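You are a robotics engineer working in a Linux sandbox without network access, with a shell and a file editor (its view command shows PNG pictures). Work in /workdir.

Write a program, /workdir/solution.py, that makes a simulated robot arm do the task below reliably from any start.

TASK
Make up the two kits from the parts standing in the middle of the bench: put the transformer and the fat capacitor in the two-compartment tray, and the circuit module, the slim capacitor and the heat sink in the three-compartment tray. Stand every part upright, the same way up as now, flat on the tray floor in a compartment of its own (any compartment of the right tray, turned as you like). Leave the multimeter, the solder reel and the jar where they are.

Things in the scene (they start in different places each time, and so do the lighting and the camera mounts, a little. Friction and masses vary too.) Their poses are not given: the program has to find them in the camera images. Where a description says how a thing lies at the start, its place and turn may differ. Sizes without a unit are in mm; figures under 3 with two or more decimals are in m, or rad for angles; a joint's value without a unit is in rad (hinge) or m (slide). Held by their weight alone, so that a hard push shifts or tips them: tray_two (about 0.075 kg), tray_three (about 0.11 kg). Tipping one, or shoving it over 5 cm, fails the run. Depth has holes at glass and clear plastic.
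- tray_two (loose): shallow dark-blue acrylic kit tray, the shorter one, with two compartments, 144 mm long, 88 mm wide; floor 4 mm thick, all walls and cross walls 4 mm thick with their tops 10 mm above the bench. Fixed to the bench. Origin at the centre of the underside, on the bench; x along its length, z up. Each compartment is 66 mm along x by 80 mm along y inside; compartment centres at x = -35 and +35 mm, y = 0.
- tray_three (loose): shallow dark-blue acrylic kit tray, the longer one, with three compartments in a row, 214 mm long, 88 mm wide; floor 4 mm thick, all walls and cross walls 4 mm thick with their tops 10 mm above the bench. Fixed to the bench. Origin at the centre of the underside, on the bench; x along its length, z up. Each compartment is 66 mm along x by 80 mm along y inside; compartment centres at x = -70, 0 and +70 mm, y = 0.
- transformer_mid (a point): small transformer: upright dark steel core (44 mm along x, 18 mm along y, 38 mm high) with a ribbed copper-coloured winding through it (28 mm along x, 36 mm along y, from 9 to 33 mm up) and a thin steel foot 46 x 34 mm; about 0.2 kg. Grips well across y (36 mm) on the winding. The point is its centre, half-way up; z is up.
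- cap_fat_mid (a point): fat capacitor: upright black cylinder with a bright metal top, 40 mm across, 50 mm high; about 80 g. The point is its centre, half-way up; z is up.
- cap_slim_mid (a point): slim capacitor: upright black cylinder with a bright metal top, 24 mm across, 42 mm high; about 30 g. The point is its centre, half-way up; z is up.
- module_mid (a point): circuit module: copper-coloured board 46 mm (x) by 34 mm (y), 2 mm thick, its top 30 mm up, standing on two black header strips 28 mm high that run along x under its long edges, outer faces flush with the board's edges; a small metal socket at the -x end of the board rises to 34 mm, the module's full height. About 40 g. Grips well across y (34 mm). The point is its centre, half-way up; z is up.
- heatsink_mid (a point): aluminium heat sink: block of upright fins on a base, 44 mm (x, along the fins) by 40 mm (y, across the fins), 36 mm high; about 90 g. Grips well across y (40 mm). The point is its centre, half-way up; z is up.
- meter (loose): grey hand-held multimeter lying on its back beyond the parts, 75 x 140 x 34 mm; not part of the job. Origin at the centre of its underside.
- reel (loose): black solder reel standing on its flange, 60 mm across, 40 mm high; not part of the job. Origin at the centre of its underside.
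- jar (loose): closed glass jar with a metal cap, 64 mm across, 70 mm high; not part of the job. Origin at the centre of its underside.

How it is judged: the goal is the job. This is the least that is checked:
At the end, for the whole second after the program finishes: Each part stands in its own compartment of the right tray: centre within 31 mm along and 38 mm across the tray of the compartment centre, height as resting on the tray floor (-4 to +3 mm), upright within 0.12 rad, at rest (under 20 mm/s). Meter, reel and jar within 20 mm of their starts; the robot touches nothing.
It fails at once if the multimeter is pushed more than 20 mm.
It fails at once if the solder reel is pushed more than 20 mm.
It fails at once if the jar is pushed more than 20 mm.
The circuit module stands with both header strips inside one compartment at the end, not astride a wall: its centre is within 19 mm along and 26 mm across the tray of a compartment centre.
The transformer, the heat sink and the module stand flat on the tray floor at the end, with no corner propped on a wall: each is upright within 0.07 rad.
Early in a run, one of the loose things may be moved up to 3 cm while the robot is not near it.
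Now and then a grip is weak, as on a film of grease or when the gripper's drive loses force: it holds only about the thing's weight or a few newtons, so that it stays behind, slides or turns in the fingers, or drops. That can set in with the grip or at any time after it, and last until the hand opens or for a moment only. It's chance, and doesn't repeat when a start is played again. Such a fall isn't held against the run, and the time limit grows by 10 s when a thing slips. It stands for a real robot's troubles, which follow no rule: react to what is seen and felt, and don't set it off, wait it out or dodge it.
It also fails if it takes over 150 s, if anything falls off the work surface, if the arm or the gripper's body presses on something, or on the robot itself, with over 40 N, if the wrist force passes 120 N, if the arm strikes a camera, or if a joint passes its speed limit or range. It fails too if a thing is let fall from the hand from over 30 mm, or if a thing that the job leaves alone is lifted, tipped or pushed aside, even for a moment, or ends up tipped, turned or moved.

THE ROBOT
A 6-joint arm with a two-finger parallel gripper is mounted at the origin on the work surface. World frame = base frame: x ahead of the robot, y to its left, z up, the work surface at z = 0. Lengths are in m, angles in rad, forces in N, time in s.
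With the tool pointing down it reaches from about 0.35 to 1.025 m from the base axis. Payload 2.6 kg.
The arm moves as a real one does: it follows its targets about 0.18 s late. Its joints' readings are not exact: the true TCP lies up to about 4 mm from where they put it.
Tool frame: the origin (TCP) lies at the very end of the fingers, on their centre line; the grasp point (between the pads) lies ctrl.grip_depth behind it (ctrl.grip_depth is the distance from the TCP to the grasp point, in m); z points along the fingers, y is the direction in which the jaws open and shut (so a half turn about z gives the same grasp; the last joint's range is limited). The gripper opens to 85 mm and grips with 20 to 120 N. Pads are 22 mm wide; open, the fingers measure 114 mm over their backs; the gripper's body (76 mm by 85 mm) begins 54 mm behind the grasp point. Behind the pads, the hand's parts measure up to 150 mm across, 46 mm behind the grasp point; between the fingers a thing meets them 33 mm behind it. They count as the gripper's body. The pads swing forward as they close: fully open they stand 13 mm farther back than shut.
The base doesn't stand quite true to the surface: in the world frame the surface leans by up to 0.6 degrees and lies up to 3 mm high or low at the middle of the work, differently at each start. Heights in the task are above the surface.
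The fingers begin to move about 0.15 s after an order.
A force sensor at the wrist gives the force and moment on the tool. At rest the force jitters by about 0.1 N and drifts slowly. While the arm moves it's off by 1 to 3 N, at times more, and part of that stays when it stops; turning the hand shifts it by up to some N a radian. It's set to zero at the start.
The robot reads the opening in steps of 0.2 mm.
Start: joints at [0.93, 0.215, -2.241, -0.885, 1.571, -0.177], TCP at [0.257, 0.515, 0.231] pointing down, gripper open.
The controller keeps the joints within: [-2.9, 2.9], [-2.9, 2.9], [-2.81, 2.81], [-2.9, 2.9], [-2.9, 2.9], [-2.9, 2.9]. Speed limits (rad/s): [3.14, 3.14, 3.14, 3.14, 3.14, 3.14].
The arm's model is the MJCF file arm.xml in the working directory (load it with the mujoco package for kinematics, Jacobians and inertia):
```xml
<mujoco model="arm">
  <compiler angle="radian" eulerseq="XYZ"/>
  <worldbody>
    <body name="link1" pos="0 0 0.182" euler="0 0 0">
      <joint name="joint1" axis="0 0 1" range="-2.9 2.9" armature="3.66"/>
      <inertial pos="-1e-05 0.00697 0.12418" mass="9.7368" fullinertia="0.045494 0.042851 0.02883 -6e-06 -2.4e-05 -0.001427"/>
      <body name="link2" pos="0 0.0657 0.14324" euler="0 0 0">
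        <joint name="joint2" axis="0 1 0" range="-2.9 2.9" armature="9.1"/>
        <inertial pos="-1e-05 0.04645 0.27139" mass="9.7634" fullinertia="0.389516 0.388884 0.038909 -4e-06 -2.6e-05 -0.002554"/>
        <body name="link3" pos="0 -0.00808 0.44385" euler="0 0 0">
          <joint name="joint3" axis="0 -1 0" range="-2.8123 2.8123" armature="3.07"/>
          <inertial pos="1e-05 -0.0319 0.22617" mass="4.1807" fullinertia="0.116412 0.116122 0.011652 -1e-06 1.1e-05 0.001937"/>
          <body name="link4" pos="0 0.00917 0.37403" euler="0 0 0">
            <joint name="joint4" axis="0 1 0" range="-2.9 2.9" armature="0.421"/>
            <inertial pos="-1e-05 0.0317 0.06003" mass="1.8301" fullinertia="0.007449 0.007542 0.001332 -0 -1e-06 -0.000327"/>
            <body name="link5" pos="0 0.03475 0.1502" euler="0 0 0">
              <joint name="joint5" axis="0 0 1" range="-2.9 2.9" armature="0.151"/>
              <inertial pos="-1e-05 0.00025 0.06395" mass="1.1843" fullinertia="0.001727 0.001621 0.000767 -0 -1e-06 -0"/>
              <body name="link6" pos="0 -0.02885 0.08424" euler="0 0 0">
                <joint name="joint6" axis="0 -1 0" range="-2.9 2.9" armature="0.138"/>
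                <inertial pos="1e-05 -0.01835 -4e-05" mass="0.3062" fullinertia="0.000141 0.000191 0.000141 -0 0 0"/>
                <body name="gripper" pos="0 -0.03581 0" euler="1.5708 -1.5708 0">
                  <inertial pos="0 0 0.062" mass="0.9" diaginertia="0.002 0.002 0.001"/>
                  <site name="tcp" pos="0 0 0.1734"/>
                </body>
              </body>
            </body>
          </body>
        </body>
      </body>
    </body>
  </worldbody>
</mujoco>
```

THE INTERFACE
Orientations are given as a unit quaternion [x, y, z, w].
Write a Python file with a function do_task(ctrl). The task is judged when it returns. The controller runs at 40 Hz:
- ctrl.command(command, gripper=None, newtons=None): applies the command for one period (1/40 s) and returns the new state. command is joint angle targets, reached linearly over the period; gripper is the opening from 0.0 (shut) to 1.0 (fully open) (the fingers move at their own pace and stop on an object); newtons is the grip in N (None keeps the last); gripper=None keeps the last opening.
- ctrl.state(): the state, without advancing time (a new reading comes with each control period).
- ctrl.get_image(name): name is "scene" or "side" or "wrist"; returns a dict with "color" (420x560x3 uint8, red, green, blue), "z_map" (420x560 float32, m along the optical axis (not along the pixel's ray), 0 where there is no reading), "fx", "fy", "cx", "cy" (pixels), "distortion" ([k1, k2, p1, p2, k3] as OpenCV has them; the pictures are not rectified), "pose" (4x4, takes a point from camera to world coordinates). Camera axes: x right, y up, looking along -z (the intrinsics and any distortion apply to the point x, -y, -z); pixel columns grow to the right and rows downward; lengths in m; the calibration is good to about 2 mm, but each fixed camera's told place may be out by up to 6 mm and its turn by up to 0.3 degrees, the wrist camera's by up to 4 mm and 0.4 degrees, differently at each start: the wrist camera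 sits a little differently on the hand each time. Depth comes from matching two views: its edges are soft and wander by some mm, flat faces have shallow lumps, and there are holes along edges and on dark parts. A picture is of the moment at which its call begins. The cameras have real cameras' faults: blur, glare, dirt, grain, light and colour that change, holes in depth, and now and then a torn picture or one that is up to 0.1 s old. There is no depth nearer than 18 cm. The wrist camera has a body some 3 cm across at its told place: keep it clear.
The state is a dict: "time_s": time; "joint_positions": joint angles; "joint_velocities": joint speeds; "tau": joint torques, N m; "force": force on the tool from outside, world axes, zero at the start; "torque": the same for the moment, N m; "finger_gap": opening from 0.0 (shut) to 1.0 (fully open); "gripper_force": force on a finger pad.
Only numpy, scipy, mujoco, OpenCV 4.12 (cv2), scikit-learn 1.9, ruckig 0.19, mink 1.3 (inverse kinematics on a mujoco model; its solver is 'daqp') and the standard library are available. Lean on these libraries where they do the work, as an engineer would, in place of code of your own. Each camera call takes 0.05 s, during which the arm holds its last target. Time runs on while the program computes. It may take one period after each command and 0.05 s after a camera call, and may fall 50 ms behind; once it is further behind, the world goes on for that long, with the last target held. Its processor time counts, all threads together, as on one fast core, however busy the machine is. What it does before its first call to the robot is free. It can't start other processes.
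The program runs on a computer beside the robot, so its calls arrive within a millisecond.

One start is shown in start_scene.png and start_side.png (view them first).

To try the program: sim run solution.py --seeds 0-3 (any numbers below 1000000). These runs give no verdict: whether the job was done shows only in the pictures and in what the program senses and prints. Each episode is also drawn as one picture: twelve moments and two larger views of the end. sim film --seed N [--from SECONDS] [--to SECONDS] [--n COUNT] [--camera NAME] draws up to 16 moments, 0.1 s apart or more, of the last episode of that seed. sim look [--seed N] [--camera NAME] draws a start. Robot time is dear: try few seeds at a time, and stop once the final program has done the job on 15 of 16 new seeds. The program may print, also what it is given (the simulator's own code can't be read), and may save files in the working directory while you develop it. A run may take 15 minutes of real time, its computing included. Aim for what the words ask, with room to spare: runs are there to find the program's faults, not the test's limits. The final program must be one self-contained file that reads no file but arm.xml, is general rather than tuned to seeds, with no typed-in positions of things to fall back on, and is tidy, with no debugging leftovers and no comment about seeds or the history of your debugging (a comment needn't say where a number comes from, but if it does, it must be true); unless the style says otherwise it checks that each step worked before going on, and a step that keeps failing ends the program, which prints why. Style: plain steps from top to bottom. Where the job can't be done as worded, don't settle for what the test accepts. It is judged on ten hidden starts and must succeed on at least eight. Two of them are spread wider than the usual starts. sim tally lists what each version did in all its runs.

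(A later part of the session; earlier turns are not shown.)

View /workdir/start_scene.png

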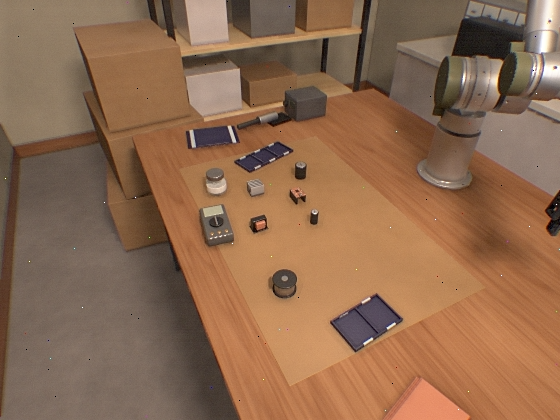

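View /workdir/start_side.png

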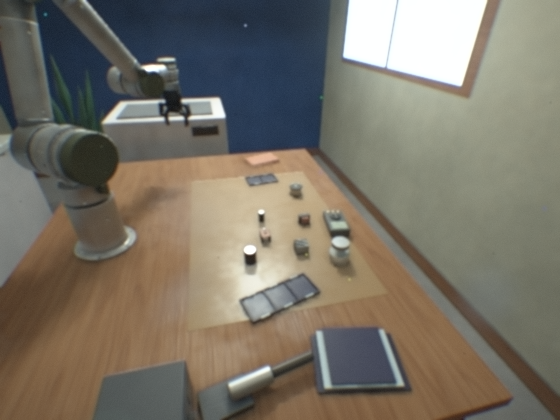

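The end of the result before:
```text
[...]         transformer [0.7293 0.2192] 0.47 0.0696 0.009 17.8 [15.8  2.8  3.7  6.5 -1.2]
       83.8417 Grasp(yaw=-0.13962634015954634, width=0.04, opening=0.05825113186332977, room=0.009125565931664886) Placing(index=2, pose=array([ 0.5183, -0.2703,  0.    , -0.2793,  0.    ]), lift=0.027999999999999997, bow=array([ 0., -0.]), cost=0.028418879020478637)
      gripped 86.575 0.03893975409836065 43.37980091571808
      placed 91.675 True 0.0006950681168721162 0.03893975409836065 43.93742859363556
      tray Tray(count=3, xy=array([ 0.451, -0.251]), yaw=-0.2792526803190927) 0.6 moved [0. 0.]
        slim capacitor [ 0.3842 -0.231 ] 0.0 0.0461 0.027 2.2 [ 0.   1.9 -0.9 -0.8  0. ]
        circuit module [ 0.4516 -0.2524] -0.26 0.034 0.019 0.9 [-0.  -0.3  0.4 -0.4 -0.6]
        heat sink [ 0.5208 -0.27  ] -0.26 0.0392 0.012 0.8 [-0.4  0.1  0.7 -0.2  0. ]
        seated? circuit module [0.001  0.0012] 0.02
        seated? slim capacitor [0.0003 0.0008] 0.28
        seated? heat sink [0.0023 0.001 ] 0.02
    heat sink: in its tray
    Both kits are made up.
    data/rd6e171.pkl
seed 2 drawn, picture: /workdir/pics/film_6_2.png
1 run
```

View /workdir/pics/film_6_2.png

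```bash
cd /workdir; cat > trace.py <<'E'
import sys,pickle,numpy as np,mujoco
m=mujoco.MjModel.from_xml_path('arm.xml'); d=mujoco.MjData(m)
def fk(q): d.qpos[:]=q; mujoco.mj_kinematics(m,d); return d.site_xpos[0].copy()
np.set_printoptions(precision=2,suppress=True,linewidth=200)
log,ims=pickle.load(open(sys.argv[1],'rb')); a,b,n=float(sys.argv[2]),float(sys.argv[3]),int(sys.argv[4])
for q,k,s in log[::n]:
    if a<=s['time_s']<=b: print('%.2f'%s['time_s'],fk(s['joint_positions'])*1e3,(fk(q)-fk(s['joint_positions']))*1e3,'gap %.1f f %.1f'%(s['finger_gap']*85,s['gripper_force']),s['force'],s['torque'])
E
python trace.py data/rd6e171.pkl 46 51.5 4; echo;python trace.py data/rd6e171.pkl 32.5 40 5
```

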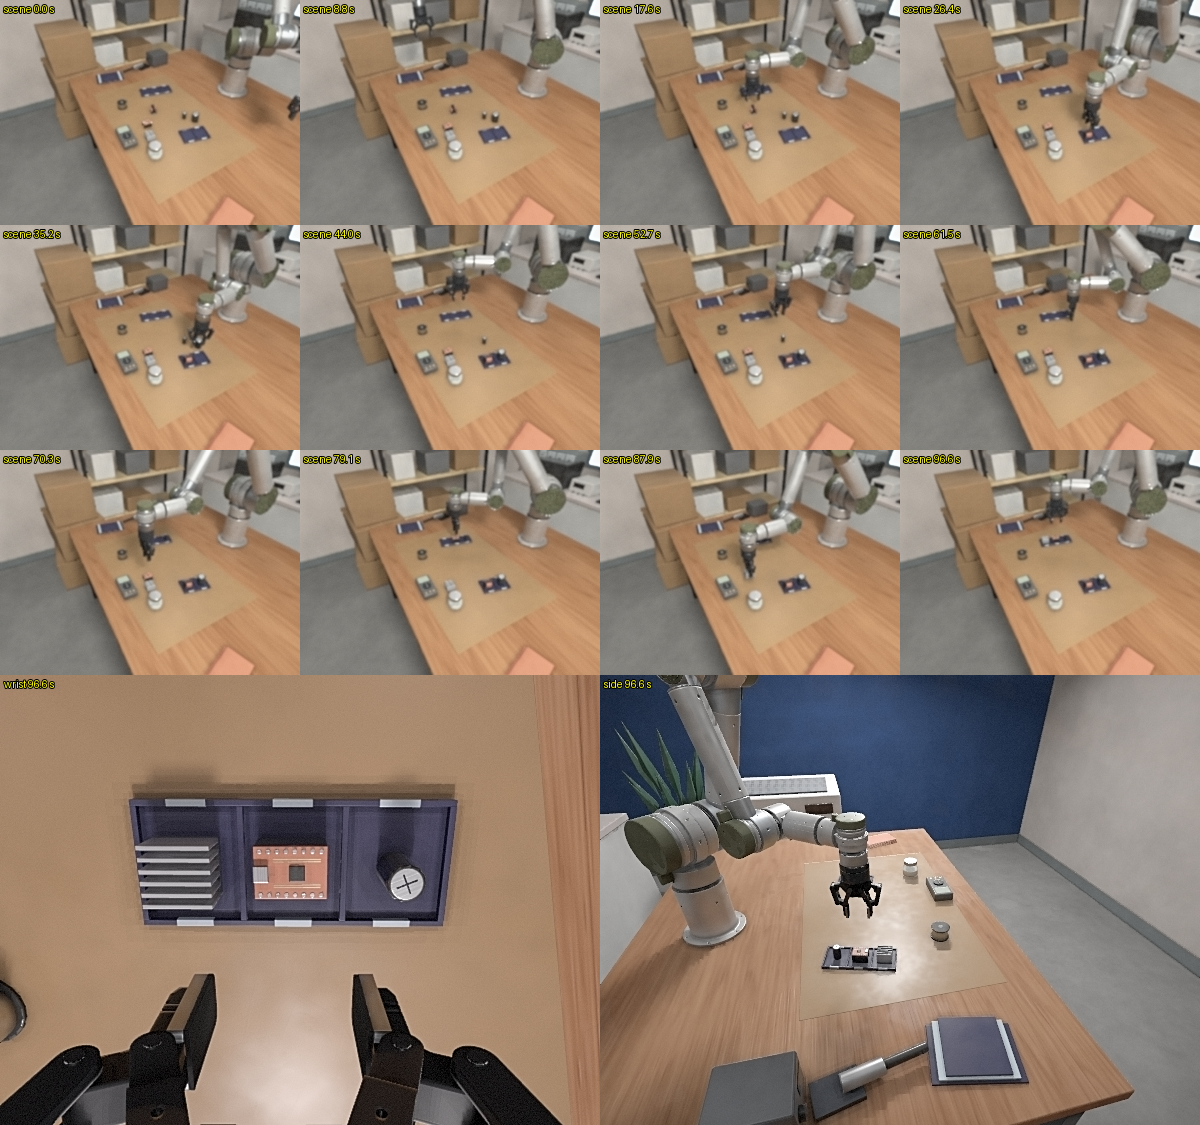

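```text
46.04 [452.56  72.42 139.2 ] [0.38 0.86 0.8 ] gap 52.0 f 0.0 [-0.64 -0.28 -0.85] [-0.03  0.01  0.02]
46.27 [452.89  72.97 139.78] [ 0.05  0.33 -0.56] gap 52.0 f 0.0 [-0.4  -0.16 -1.04] [-0.02  0.01 -0.01]
46.37 [452.85  73.12 139.76] [ 0.21  0.36 -9.52] gap 46.7 f 0.0 [-0.48 -0.28 -1.13] [-0.03  0.01 -0.01]
46.47 [456.55  73.47 139.61] [ -3.22   0.41 -29.47] gap 46.0 f 0.0 [-0.17 -0.55  1.32] [-0.01 -0.01 -0.  ]
46.57 [459.77  73.47 128.26] [ -6.16   0.85 -39.62] gap 46.0 f 0.0 [-0.48 -0.44 -0.36] [-0.01 -0.    0.  ]
46.67 [459.56  73.63 108.11] [ -5.78   0.94 -31.66] gap 46.0 f 0.0 [-0.82 -0.33 -1.39] [-0.03  0.02  0.01]
46.77 [458.15  73.81  89.45] [ -4.35   0.8  -14.87] gap 46.0 f 0.0 [-1.37 -0.04 -1.94] [-0.03  0.02 -0.01]
46.87 [457.53  74.03  80.05] [-3.73  0.58 -5.48] gap 46.0 f 0.0 [-0.89 -0.4  -1.85] [-0.03  0.02 -0.01]
46.97 [457.26  74.25  77.6 ] [-3.46  0.36 -3.03] gap 46.0 f 0.0 [-0.54 -0.29 -0.82] [-0.02  0.01 -0.01]
47.07 [456.25  74.46  76.74] [-2.45  0.15 -2.17] gap 46.0 f 0.0 [-0.44  0.09 -0.87] [-0.02 -0.   -0.  ]
47.17 [455.49  74.56  76.15] [-1.69  0.05 -1.58] gap 46.0 f 0.0 [-0.89  0.1  -0.98] [-0.04  0.01 -0.  ]
47.27 [454.87  74.6   75.61] [-1.07  0.01 -1.04] gap 46.0 f 0.0 [-0.64 -0.35 -0.91] [-0.02  0.02  0.  ]
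47.37 [454.45  74.62  75.2 ] [-0.65 -0.01 -1.42] gap 46.0 f 0.0 [-0.54 -0.25 -1.12] [-0.03  0.01  0.01]
47.47 [454.41  74.66  74.79] [-0.6  -0.05 -6.04] gap 46.0 f 0.0 [-0.49 -0.07 -0.51] [-0.03  0.   -0.  ]
47.57 [454.49  74.67  72.34] [ -0.69  -0.05 -11.43] gap 46.0 f 0.0 [-0.52  0.02  0.19] [-0.03 -0.01 -0.01]
47.67 [453.43  74.7   65.9 ] [  0.37  -0.08 -12.99] gap 46.0 f 0.0 [-0.67 -0.02 -0.21] [-0.03 -0.   -0.  ]
47.77 [451.69  74.79  57.66] [  2.11  -0.18 -12.75] gap 46.0 f 0.0 [-1.05 -0.04 -0.81] [-0.04  0.01  0.01]
47.87 [450.52  74.88  49.39] [  3.28  -0.27 -12.48] gap 46.0 f 0.0 [-1.05  0.22 -0.53] [-0.04  0.02 -0.01]
47.97 [450.63  74.85  41.46] [  3.17  -0.24 -12.56] gap 46.0 f 0.0 [-0.55 -0.05 -0.78] [-0.03  0.01  0.  ]
48.07 [450.68  74.83  33.47] [  3.13  -0.22 -12.56] gap 46.0 f 0.0 [-0.05 -0.18 -0.82] [-0.03  0.01 -0.  ]
48.17 [450.72  74.84  25.47] [  3.09  -0.23 -11.43] gap 46.0 f 0.0 [-0.51 -0.26 -0.66] [-0.03  0.   -0.01]
48.27 [450.51  74.83  17.74] [ 3.29 -0.22 -6.09] gap 46.0 f 0.0 [-0.78 -0.19 -1.01] [-0.03  0.01  0.  ]
48.37 [451.08  74.79  12.82] [ 2.72 -0.18 -1.25] gap 46.0 f 0.0 [-0.31  0.19 -1.05] [-0.03  0.01  0.01]
48.47 [452.27  74.74  11.63] [ 1.54 -0.13 -0.05] gap 46.0 f 0.0 [-0.5   0.14 -0.91] [-0.03  0.01  0.  ]
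48.57 [453.17  74.7   11.74] [ 0.64 -0.09 -0.16] gap 46.0 f 0.0 [-0.38 -0.17 -0.61] [-0.02  0.01 -0.01]
48.67 [453.61  74.68  11.87] [ 0.19 -0.07 -0.3 ] gap 32.9 f 0.0 [-0.63 -0.13 -0.85] [-0.03  0.01  0.  ]
48.77 [453.95  74.65  12.07] [-0.15 -0.04 -0.5 ] gap 22.7 f 40.7 [-0.68 -0.07 -1.65] [-0.04  0.01 -0.  ]
48.87 [454.04  74.65  12.06] [-0.24 -0.04 -0.47] gap 22.7 f 40.8 [-0.89 -0.15  0.51] [-0.04  0.06 -0.  ]
48.97 [454.08  74.65  12.06] [-0.28 -0.04  1.07] gap 22.7 f 40.8 [-0.93  0.01  0.76] [-0.03  0.07 -0.01]
49.07 [454.    74.64  11.98] [-0.2  -0.03  7.72] gap 23.7 f 1.7 [-0.7  -0.03 -1.11] [-0.03  0.01 -0.  ]
49.17 [454.23  74.54  13.77] [-0.43  0.07 15.54] gap 23.9 f 1.0 [-0.94  0.4  -1.73] [-0.05  0.04 -0.  ]
49.27 [455.34  74.54  21.92] [-1.54  0.07 15.28] gap 23.9 f 0.7 [-0.83  0.22 -1.08] [-0.03  0.02 -0.  ]
49.37 [456.06  74.55  31.1 ] [-2.26  0.06  8.85] gap 23.9 f 0.6 [-0.3   0.12 -0.67] [-0.04  0.02  0.01]
49.47 [456.04  74.58  37.23] [-2.24  0.03  2.84] gap 23.7 f 0.9 [-0.4  -0.09 -1.  ] [-0.04  0.01 -0.  ]
49.57 [455.14  74.61  39.32] [-1.37 -0.15  0.75] gap 23.7 f 0.9 [-0.01 -0.11 -0.25] [-0.03 -0.   -0.  ]
49.67 [454.33  74.64  39.62] [-0.95 -1.85  0.44] gap 23.7 f 0.9 [-0.38  0.38 -1.  ] [-0.03 -0.01  0.01]
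49.77 [453.61  74.67  39.65] [-1.2  -6.12  0.39] gap 23.7 f 0.9 [-0.24  0.38 -0.7 ] [-0.03 -0.01 -0.  ]
49.87 [452.06  72.7   39.21] [ -1.21 -10.99   0.79] gap 23.7 f 1.0 [-0.07  0.47 -0.8 ] [ 0.01 -0.02  0.  ]
49.97 [450.8   67.55  39.53] [ -2.1  -15.22   0.43] gap 23.7 f 1.0 [-0.19 -0.15 -0.8 ] [ 0.    0.01 -0.01]
50.07 [450.4   59.93  41.26] [ -4.16 -18.37  -1.36] gap 23.5 f 0.8 [-0.34 -0.3  -1.16] [ 0.   -0.02  0.  ]
50.17 [449.    50.31  41.98] [ -5.24 -19.61  -2.14] gap 18.6 f 2.0 [-0.12 -0.17  2.41] [-0.   -0.04 -0.01]
50.27 [446.73  39.85  41.9 ] [ -3.6  -11.87  -2.07] gap 14.8 f 1.4 [-1.11 -0.62  1.94] [-0.03 -0.    0.  ]
50.37 [444.51  32.74  41.21] [-1.38 -4.76 -1.38] gap 10.9 f 0.0 [-0.96 -0.48 -1.07] [-0.07  0.05  0.01]
50.47 [444.21  30.    41.38] [-1.08 -2.03 -1.55] gap 0.0 f 0.0 [-0.22 -0.16 -0.67] [-0.06  0.    0.01]
50.57 [443.81  29.05  40.9 ] [-0.68 -1.08 -1.07] gap 0.0 f 0.0 [-0.41  0.   -0.84] [-0.03 -0.   -0.  ]
50.67 [443.47  28.66  40.39] [-0.34 -0.68 -0.56] gap 0.0 f 0.0 [-0.37 -0.2  -0.93] [-0.03  0.01 -0.  ]
50.77 [443.26  28.42  40.07] [-0.13 -0.45 -0.24] gap 2.4 f 0.0 [-0.58 -0.03 -0.99] [-0.03  0.01  0.  ]
50.87 [443.16  28.25  39.9 ] [-0.03 -0.27 -0.08] gap 16.9 f 0.0 [-0.53 -0.03 -0.74] [-0.02  0.01 -0.  ]
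50.97 [443.13  28.12  39.83] [-0.   -0.14 -0.01] gap 31.9 f 0.0 [-0.61 -0.   -0.84] [-0.03  0.01 -0.  ]
51.07 [443.11  28.05  39.81] [ 0.02 -0.07  0.02] gap 36.0 f 0.0 [-0.45  0.03 -0.87] [-0.03  0.01  0.02]
51.17 [443.12  27.99  39.81] [ 0.01 -0.02  0.47] gap 36.0 f 0.0 [-0.55  0.04 -0.69] [-0.04  0.01  0.01]
51.27 [443.04  27.98  39.8 ] [ 0.09 -0.    5.61] gap 36.0 f 0.0 [-0.36 -0.07 -0.83] [-0.03  0.01 -0.01]
51.37 [442.06  27.96  40.56] [ 1.07  0.01 17.14] gap 36.0 f 0.0 [-0.41 -0.22 -1.99] [-0.04  0.02 -0.01]
51.47 [441.59  28.1   47.92] [ 1.54 -0.12 24.65] gap 36.0 f 0.0 [-0.68  0.29 -1.3 ] [-0.04 -0.   -0.01]

32.51 [412.06 120.83  12.03] [ 1.94  0.17 -0.25] gap 61.9 f 0.0 [-0.36 -0.25 -0.91] [-0.02 -0.    0.  ]
32.63 [413.31 120.89  11.98] [ 0.69  0.11 -0.2 ] gap 61.9 f 0.0 [-0.24 -0.26 -0.45] [-0.04  0.01 -0.  ]
32.76 [413.86 120.92  12.11] [ 0.14  0.08 -0.33] gap 45.2 f 0.0 [-0.27 -0.07 -0.61] [-0.03  0.01  0.  ]
32.88 [414.28 120.96  12.33] [-0.28  0.04 -0.55] gap 38.9 f 41.8 [-0.69  0.19  2.03] [0.01 0.09 0.  ]
33.01 [414.34 120.95  12.32] [-0.34  0.05  0.26] gap 38.9 f 41.7 [-0.38 -0.3   2.47] [-0.04  0.12 -0.  ]
33.13 [414.36 120.94  12.27] [-0.36  0.06  7.64] gap 39.2 f 33.2 [-0.23 -0.1   1.34] [-0.04  0.02  0.01]
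33.26 [414.9  120.94  15.42] [-0.9   0.06 16.44] gap 39.2 f 29.0 [ 0.55  0.14 -2.22] [-0.02 -0.04  0.02]
33.38 [415.74 121.03  26.53] [-1.74 -0.03 12.93] gap 39.2 f 29.0 [-0.25  0.21 -1.76] [-0.02  0.02  0.01]
33.51 [416.44 121.1   36.02] [-2.44 -0.1   4.33] gap 39.2 f 29.0 [ 0.08 -0.   -0.81] [-0.03 -0.01  0.01]
33.63 [415.39 121.02  39.34] [-1.39 -0.01  1.01] gap 39.2 f 29.0 [-0.37  0.15 -1.19] [-0.02  0.02  0.01]
33.76 [414.48 120.96  39.77] [-0.23  0.61  0.59] gap 39.2 f 29.0 [-0.23 -0.32 -1.55] [-0.03  0.02  0.01]
33.88 [414.23 120.93  39.84] [0.8  2.43 0.53] gap 39.2 f 29.0 [-0.47 -0.14 -1.57] [-0.03  0.01 -0.01]
34.01 [413.64 121.41  39.78] [2.72 5.04 0.62] gap 39.2 f 29.0 [ 0.1  -0.16 -1.55] [-0.03 -0.01  0.01]
34.13 [412.78 123.72  39.46] [5.36 6.83 0.97] gap 39.2 f 29.0 [-0.11 -0.14 -1.14] [-0.03  0.03  0.  ]
34.26 [414.43 127.27  39.52] [5.56 7.56 0.95] gap 39.2 f 29.0 [ 0.84 -0.18 -1.38] [-0.03 -0.01  0.  ]
34.38 [416.2  131.33  39.55] [5.64 7.77 0.96] gap 39.2 f 29.0 [-0.44 -0.17 -1.37] [-0.03 -0.01  0.01]
34.51 [418.01 135.53  39.56] [5.69 7.84 0.98] gap 39.2 f 29.0 [-0.03  0.29 -1.56] [-0.03  0.    0.01]
34.63 [419.81 139.76  39.56] [5.74 7.89 1.02] gap 39.2 f 29.0 [-0.15  0.34 -1.7 ] [-0.03 -0.    0.01]
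34.76 [421.61 143.99  39.54] [5.79 7.93 1.07] gap 39.2 f 29.0 [-0.3  -0.02 -1.54] [-0.03  0.01  0.01]
34.88 [423.42 148.21  39.54] [5.83 7.99 1.11] gap 39.2 f 29.0 [-0.47 -0.35 -1.26] [-0.03 -0.01 -0.01]
35.01 [425.23 152.44  39.51] [5.87 8.04 1.17] gap 39.2 f 29.0 [-0.57 -0.   -2.04] [-0.02  0.   -0.  ]
35.13 [427.05 156.68  39.51] [5.91 8.07 1.21] gap 39.2 f 29.0 [-0.28 -0.2  -2.03] [-0.02 -0.    0.  ]
35.26 [428.87 160.9   39.49] [5.94 8.13 1.27] gap 39.2 f 29.0 [ 0.27 -0.77 -1.67] [-0.03  0.01  0.  ]
35.38 [430.68 165.12  39.47] [5.98 8.18 1.32] gap 39.2 f 29.0 [-0.47  0.17 -0.76] [-0.03 -0.   -0.02]
35.51 [432.49 169.33  39.46] [6.03 8.24 1.37] gap 39.2 f 29.0 [-0.55 -0.32 -1.79] [-0.03 -0.    0.01]
35.63 [434.3  173.57  39.45] [6.07 8.28 1.42] gap 39.2 f 29.0 [-0.3   0.06 -1.55] [-0.03 -0.   -0.01]
35.76 [436.11 177.79  39.43] [6.11 8.34 1.48] gap 39.2 f 29.0 [ 0.14 -1.15 -2.01] [-0.03  0.01  0.  ]
35.88 [437.92 182.03  39.41] [6.15 8.37 1.53] gap 39.2 f 29.0 [ 0.33 -0.42 -1.56] [-0.02 -0.01 -0.  ]
36.01 [439.73 186.24  39.38] [6.2  8.44 1.6 ] gap 39.2 f 29.0 [ 0.15 -0.49 -1.18] [-0.04 -0.   -0.01]
36.13 [441.54 190.46  39.36] [6.24 8.49 1.65] gap 39.2 f 29.0 [-0.53  0.07 -1.95] [-0.04  0.   -0.02]
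36.26 [443.36 194.67  39.33] [6.27 8.55 1.72] gap 39.2 f 29.0 [-0.76 -0.15 -1.72] [-0.03  0.   -0.01]
36.38 [445.17 198.9   39.31] [6.31 8.6  1.77] gap 39.2 f 29.0 [-0.35 -0.21 -1.79] [-0.03  0.   -0.01]
36.51 [446.99 203.11  39.29] [6.2  8.33 1.83] gap 39.2 f 29.0 [-0.59 -0.54 -1.59] [-0.02  0.01 -0.01]
36.63 [448.73 207.1   39.31] [5.67 7.12 1.84] gap 39.2 f 29.0 [-0.23 -0.52 -1.66] [-0.02 -0.01 -0.01]
36.76 [450.08 210.24  39.31] [4.96 5.48 1.84] gap 39.2 f 29.0 [-0.63 -0.23 -1.63] [-0.02 -0.01  0.  ]
36.88 [450.94 212.22  39.32] [4.25 3.84 1.84] gap 39.2 f 29.0 [-0.1  -0.52 -1.69] [-0.01  0.    0.  ]
37.01 [452.34 213.64  39.75] [2.85 2.42 1.42] gap 39.2 f 29.0 [-0.22 -0.12 -1.56] [-0.02 -0.01  0.02]
37.13 [453.85 214.79  40.45] [1.35 1.27 0.71] gap 39.2 f 29.0 [ 0.07 -0.33 -1.45] [-0.03  0.    0.  ]
37.26 [454.46 215.46  40.79] [0.73 0.6  0.27] gap 39.2 f 29.0 [-0.24 -0.33 -1.86] [-0.03 -0.   -0.01]
37.38 [454.81 215.83  40.94] [ 0.38  0.23 -2.45] gap 39.2 f 29.0 [-0.43  0.06 -1.72] [-0.02  0.02 -0.  ]
37.51 [455.44 216.13  40.96] [-0.24 -0.07 -3.8 ] gap 39.2 f 29.0 [-0.34 -0.35 -1.34] [-0.03  0.    0.  ]
37.63 [455.42 216.11  39.04] [-0.22 -0.05 -1.88] gap 39.2 f 29.0 [-0.27 -0.43 -1.24] [-0.02  0.02 -0.01]
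37.76 [455.25 216.06  37.9 ] [-0.06 -0.   -0.74] gap 39.2 f 29.0 [-0.25 -0.52 -1.65] [-0.03  0.01 -0.  ]
37.88 [455.2  216.07  37.46] [-0.01 -0.02 -1.03] gap 39.2 f 29.0 [-0.11 -0.49 -1.49] [-0.02  0.01 -0.  ]
38.01 [455.35 216.14  36.9 ] [-0.15 -0.08 -2.95] gap 39.2 f 29.0 [-0.24 -0.54 -0.9 ] [-0.03 -0.   -0.  ]
38.13 [455.23 216.1   34.81] [-0.04 -0.04 -3.35] gap 39.2 f 29.0 [-0.25 -0.36 -1.56] [-0.04  0.02 -0.01]
38.26 [455.14 216.07  32.26] [ 0.05 -0.01 -3.31] gap 39.2 f 29.0 [-0.43 -0.76 -1.56] [-0.02  0.01 -0.01]
38.38 [455.14 216.07  29.77] [ 0.05 -0.01 -3.32] gap 39.2 f 29.0 [-0.41 -0.33 -1.14] [-0.04  0.    0.01]
38.51 [455.17 216.07  27.31] [ 0.02 -0.02 -3.36] gap 39.2 f 29.0 [-0.25 -0.44 -1.82] [-0.03  0.    0.  ]
38.63 [455.21 216.09  24.85] [-0.02 -0.03 -3.4 ] gap 39.2 f 29.0 [-0.19 -0.24 -1.43] [-0.04  0.01  0.  ]
38.76 [455.21 216.09  22.37] [-0.02 -0.03 -3.42] gap 39.2 f 29.0 [-0.56 -0.34 -1.81] [-0.04  0.01 -0.01]
38.88 [455.22 216.09  19.88] [-0.03 -0.03 -3.43] gap 39.2 f 29.0 [-0.65 -0.32 -1.44] [-0.04 -0.   -0.01]
39.01 [455.21 216.08  17.39] [-0.02 -0.02 -2.23] gap 39.2 f 29.0 [-0.29 -0.19 -1.34] [-0.04 -0.   -0.01]
39.13 [455.65 216.15  16.17] [-0.46 -0.09 -1.01] gap 39.2 f 29.0 [-0.17 -0.9   1.85] [-0.09  0.   -0.02]
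39.26 [455.6  216.17  15.66] [-0.4  -0.11 -0.5 ] gap 39.2 f 29.0 [-0.27 -0.6   1.84] [-0.03 -0.05 -0.01]
39.38 [455.13 216.08  15.16] [ 0.06 -0.03 -0.  ] gap 45.0 f 0.0 [-0.53 -0.5  -0.22] [-0.04  0.02 -0.01]
39.51 [455.14 216.07  15.09] [ 0.06 -0.01  0.07] gap 52.0 f 0.0 [-0.23 -0.65 -0.91] [-0.02  0.02 -0.01]
39.63 [455.2  216.08  15.13] [-0.01 -0.02  1.09] gap 52.0 f 0.0 [-0.21 -0.4  -0.88] [-0.04 -0.   -0.  ]
39.76 [455.22 216.07  15.16] [-0.02 -0.01 11.02] gap 52.0 f 0.0 [-0.54 -0.4  -0.96] [-0.02 -0.   -0.  ]
39.88 [456.33 216.29  21.18] [-1.14 -0.23 23.04] gap 52.0 f 0.0 [ 0.4  -0.05 -1.7 ] [-0.   -0.03 -0.01]
```

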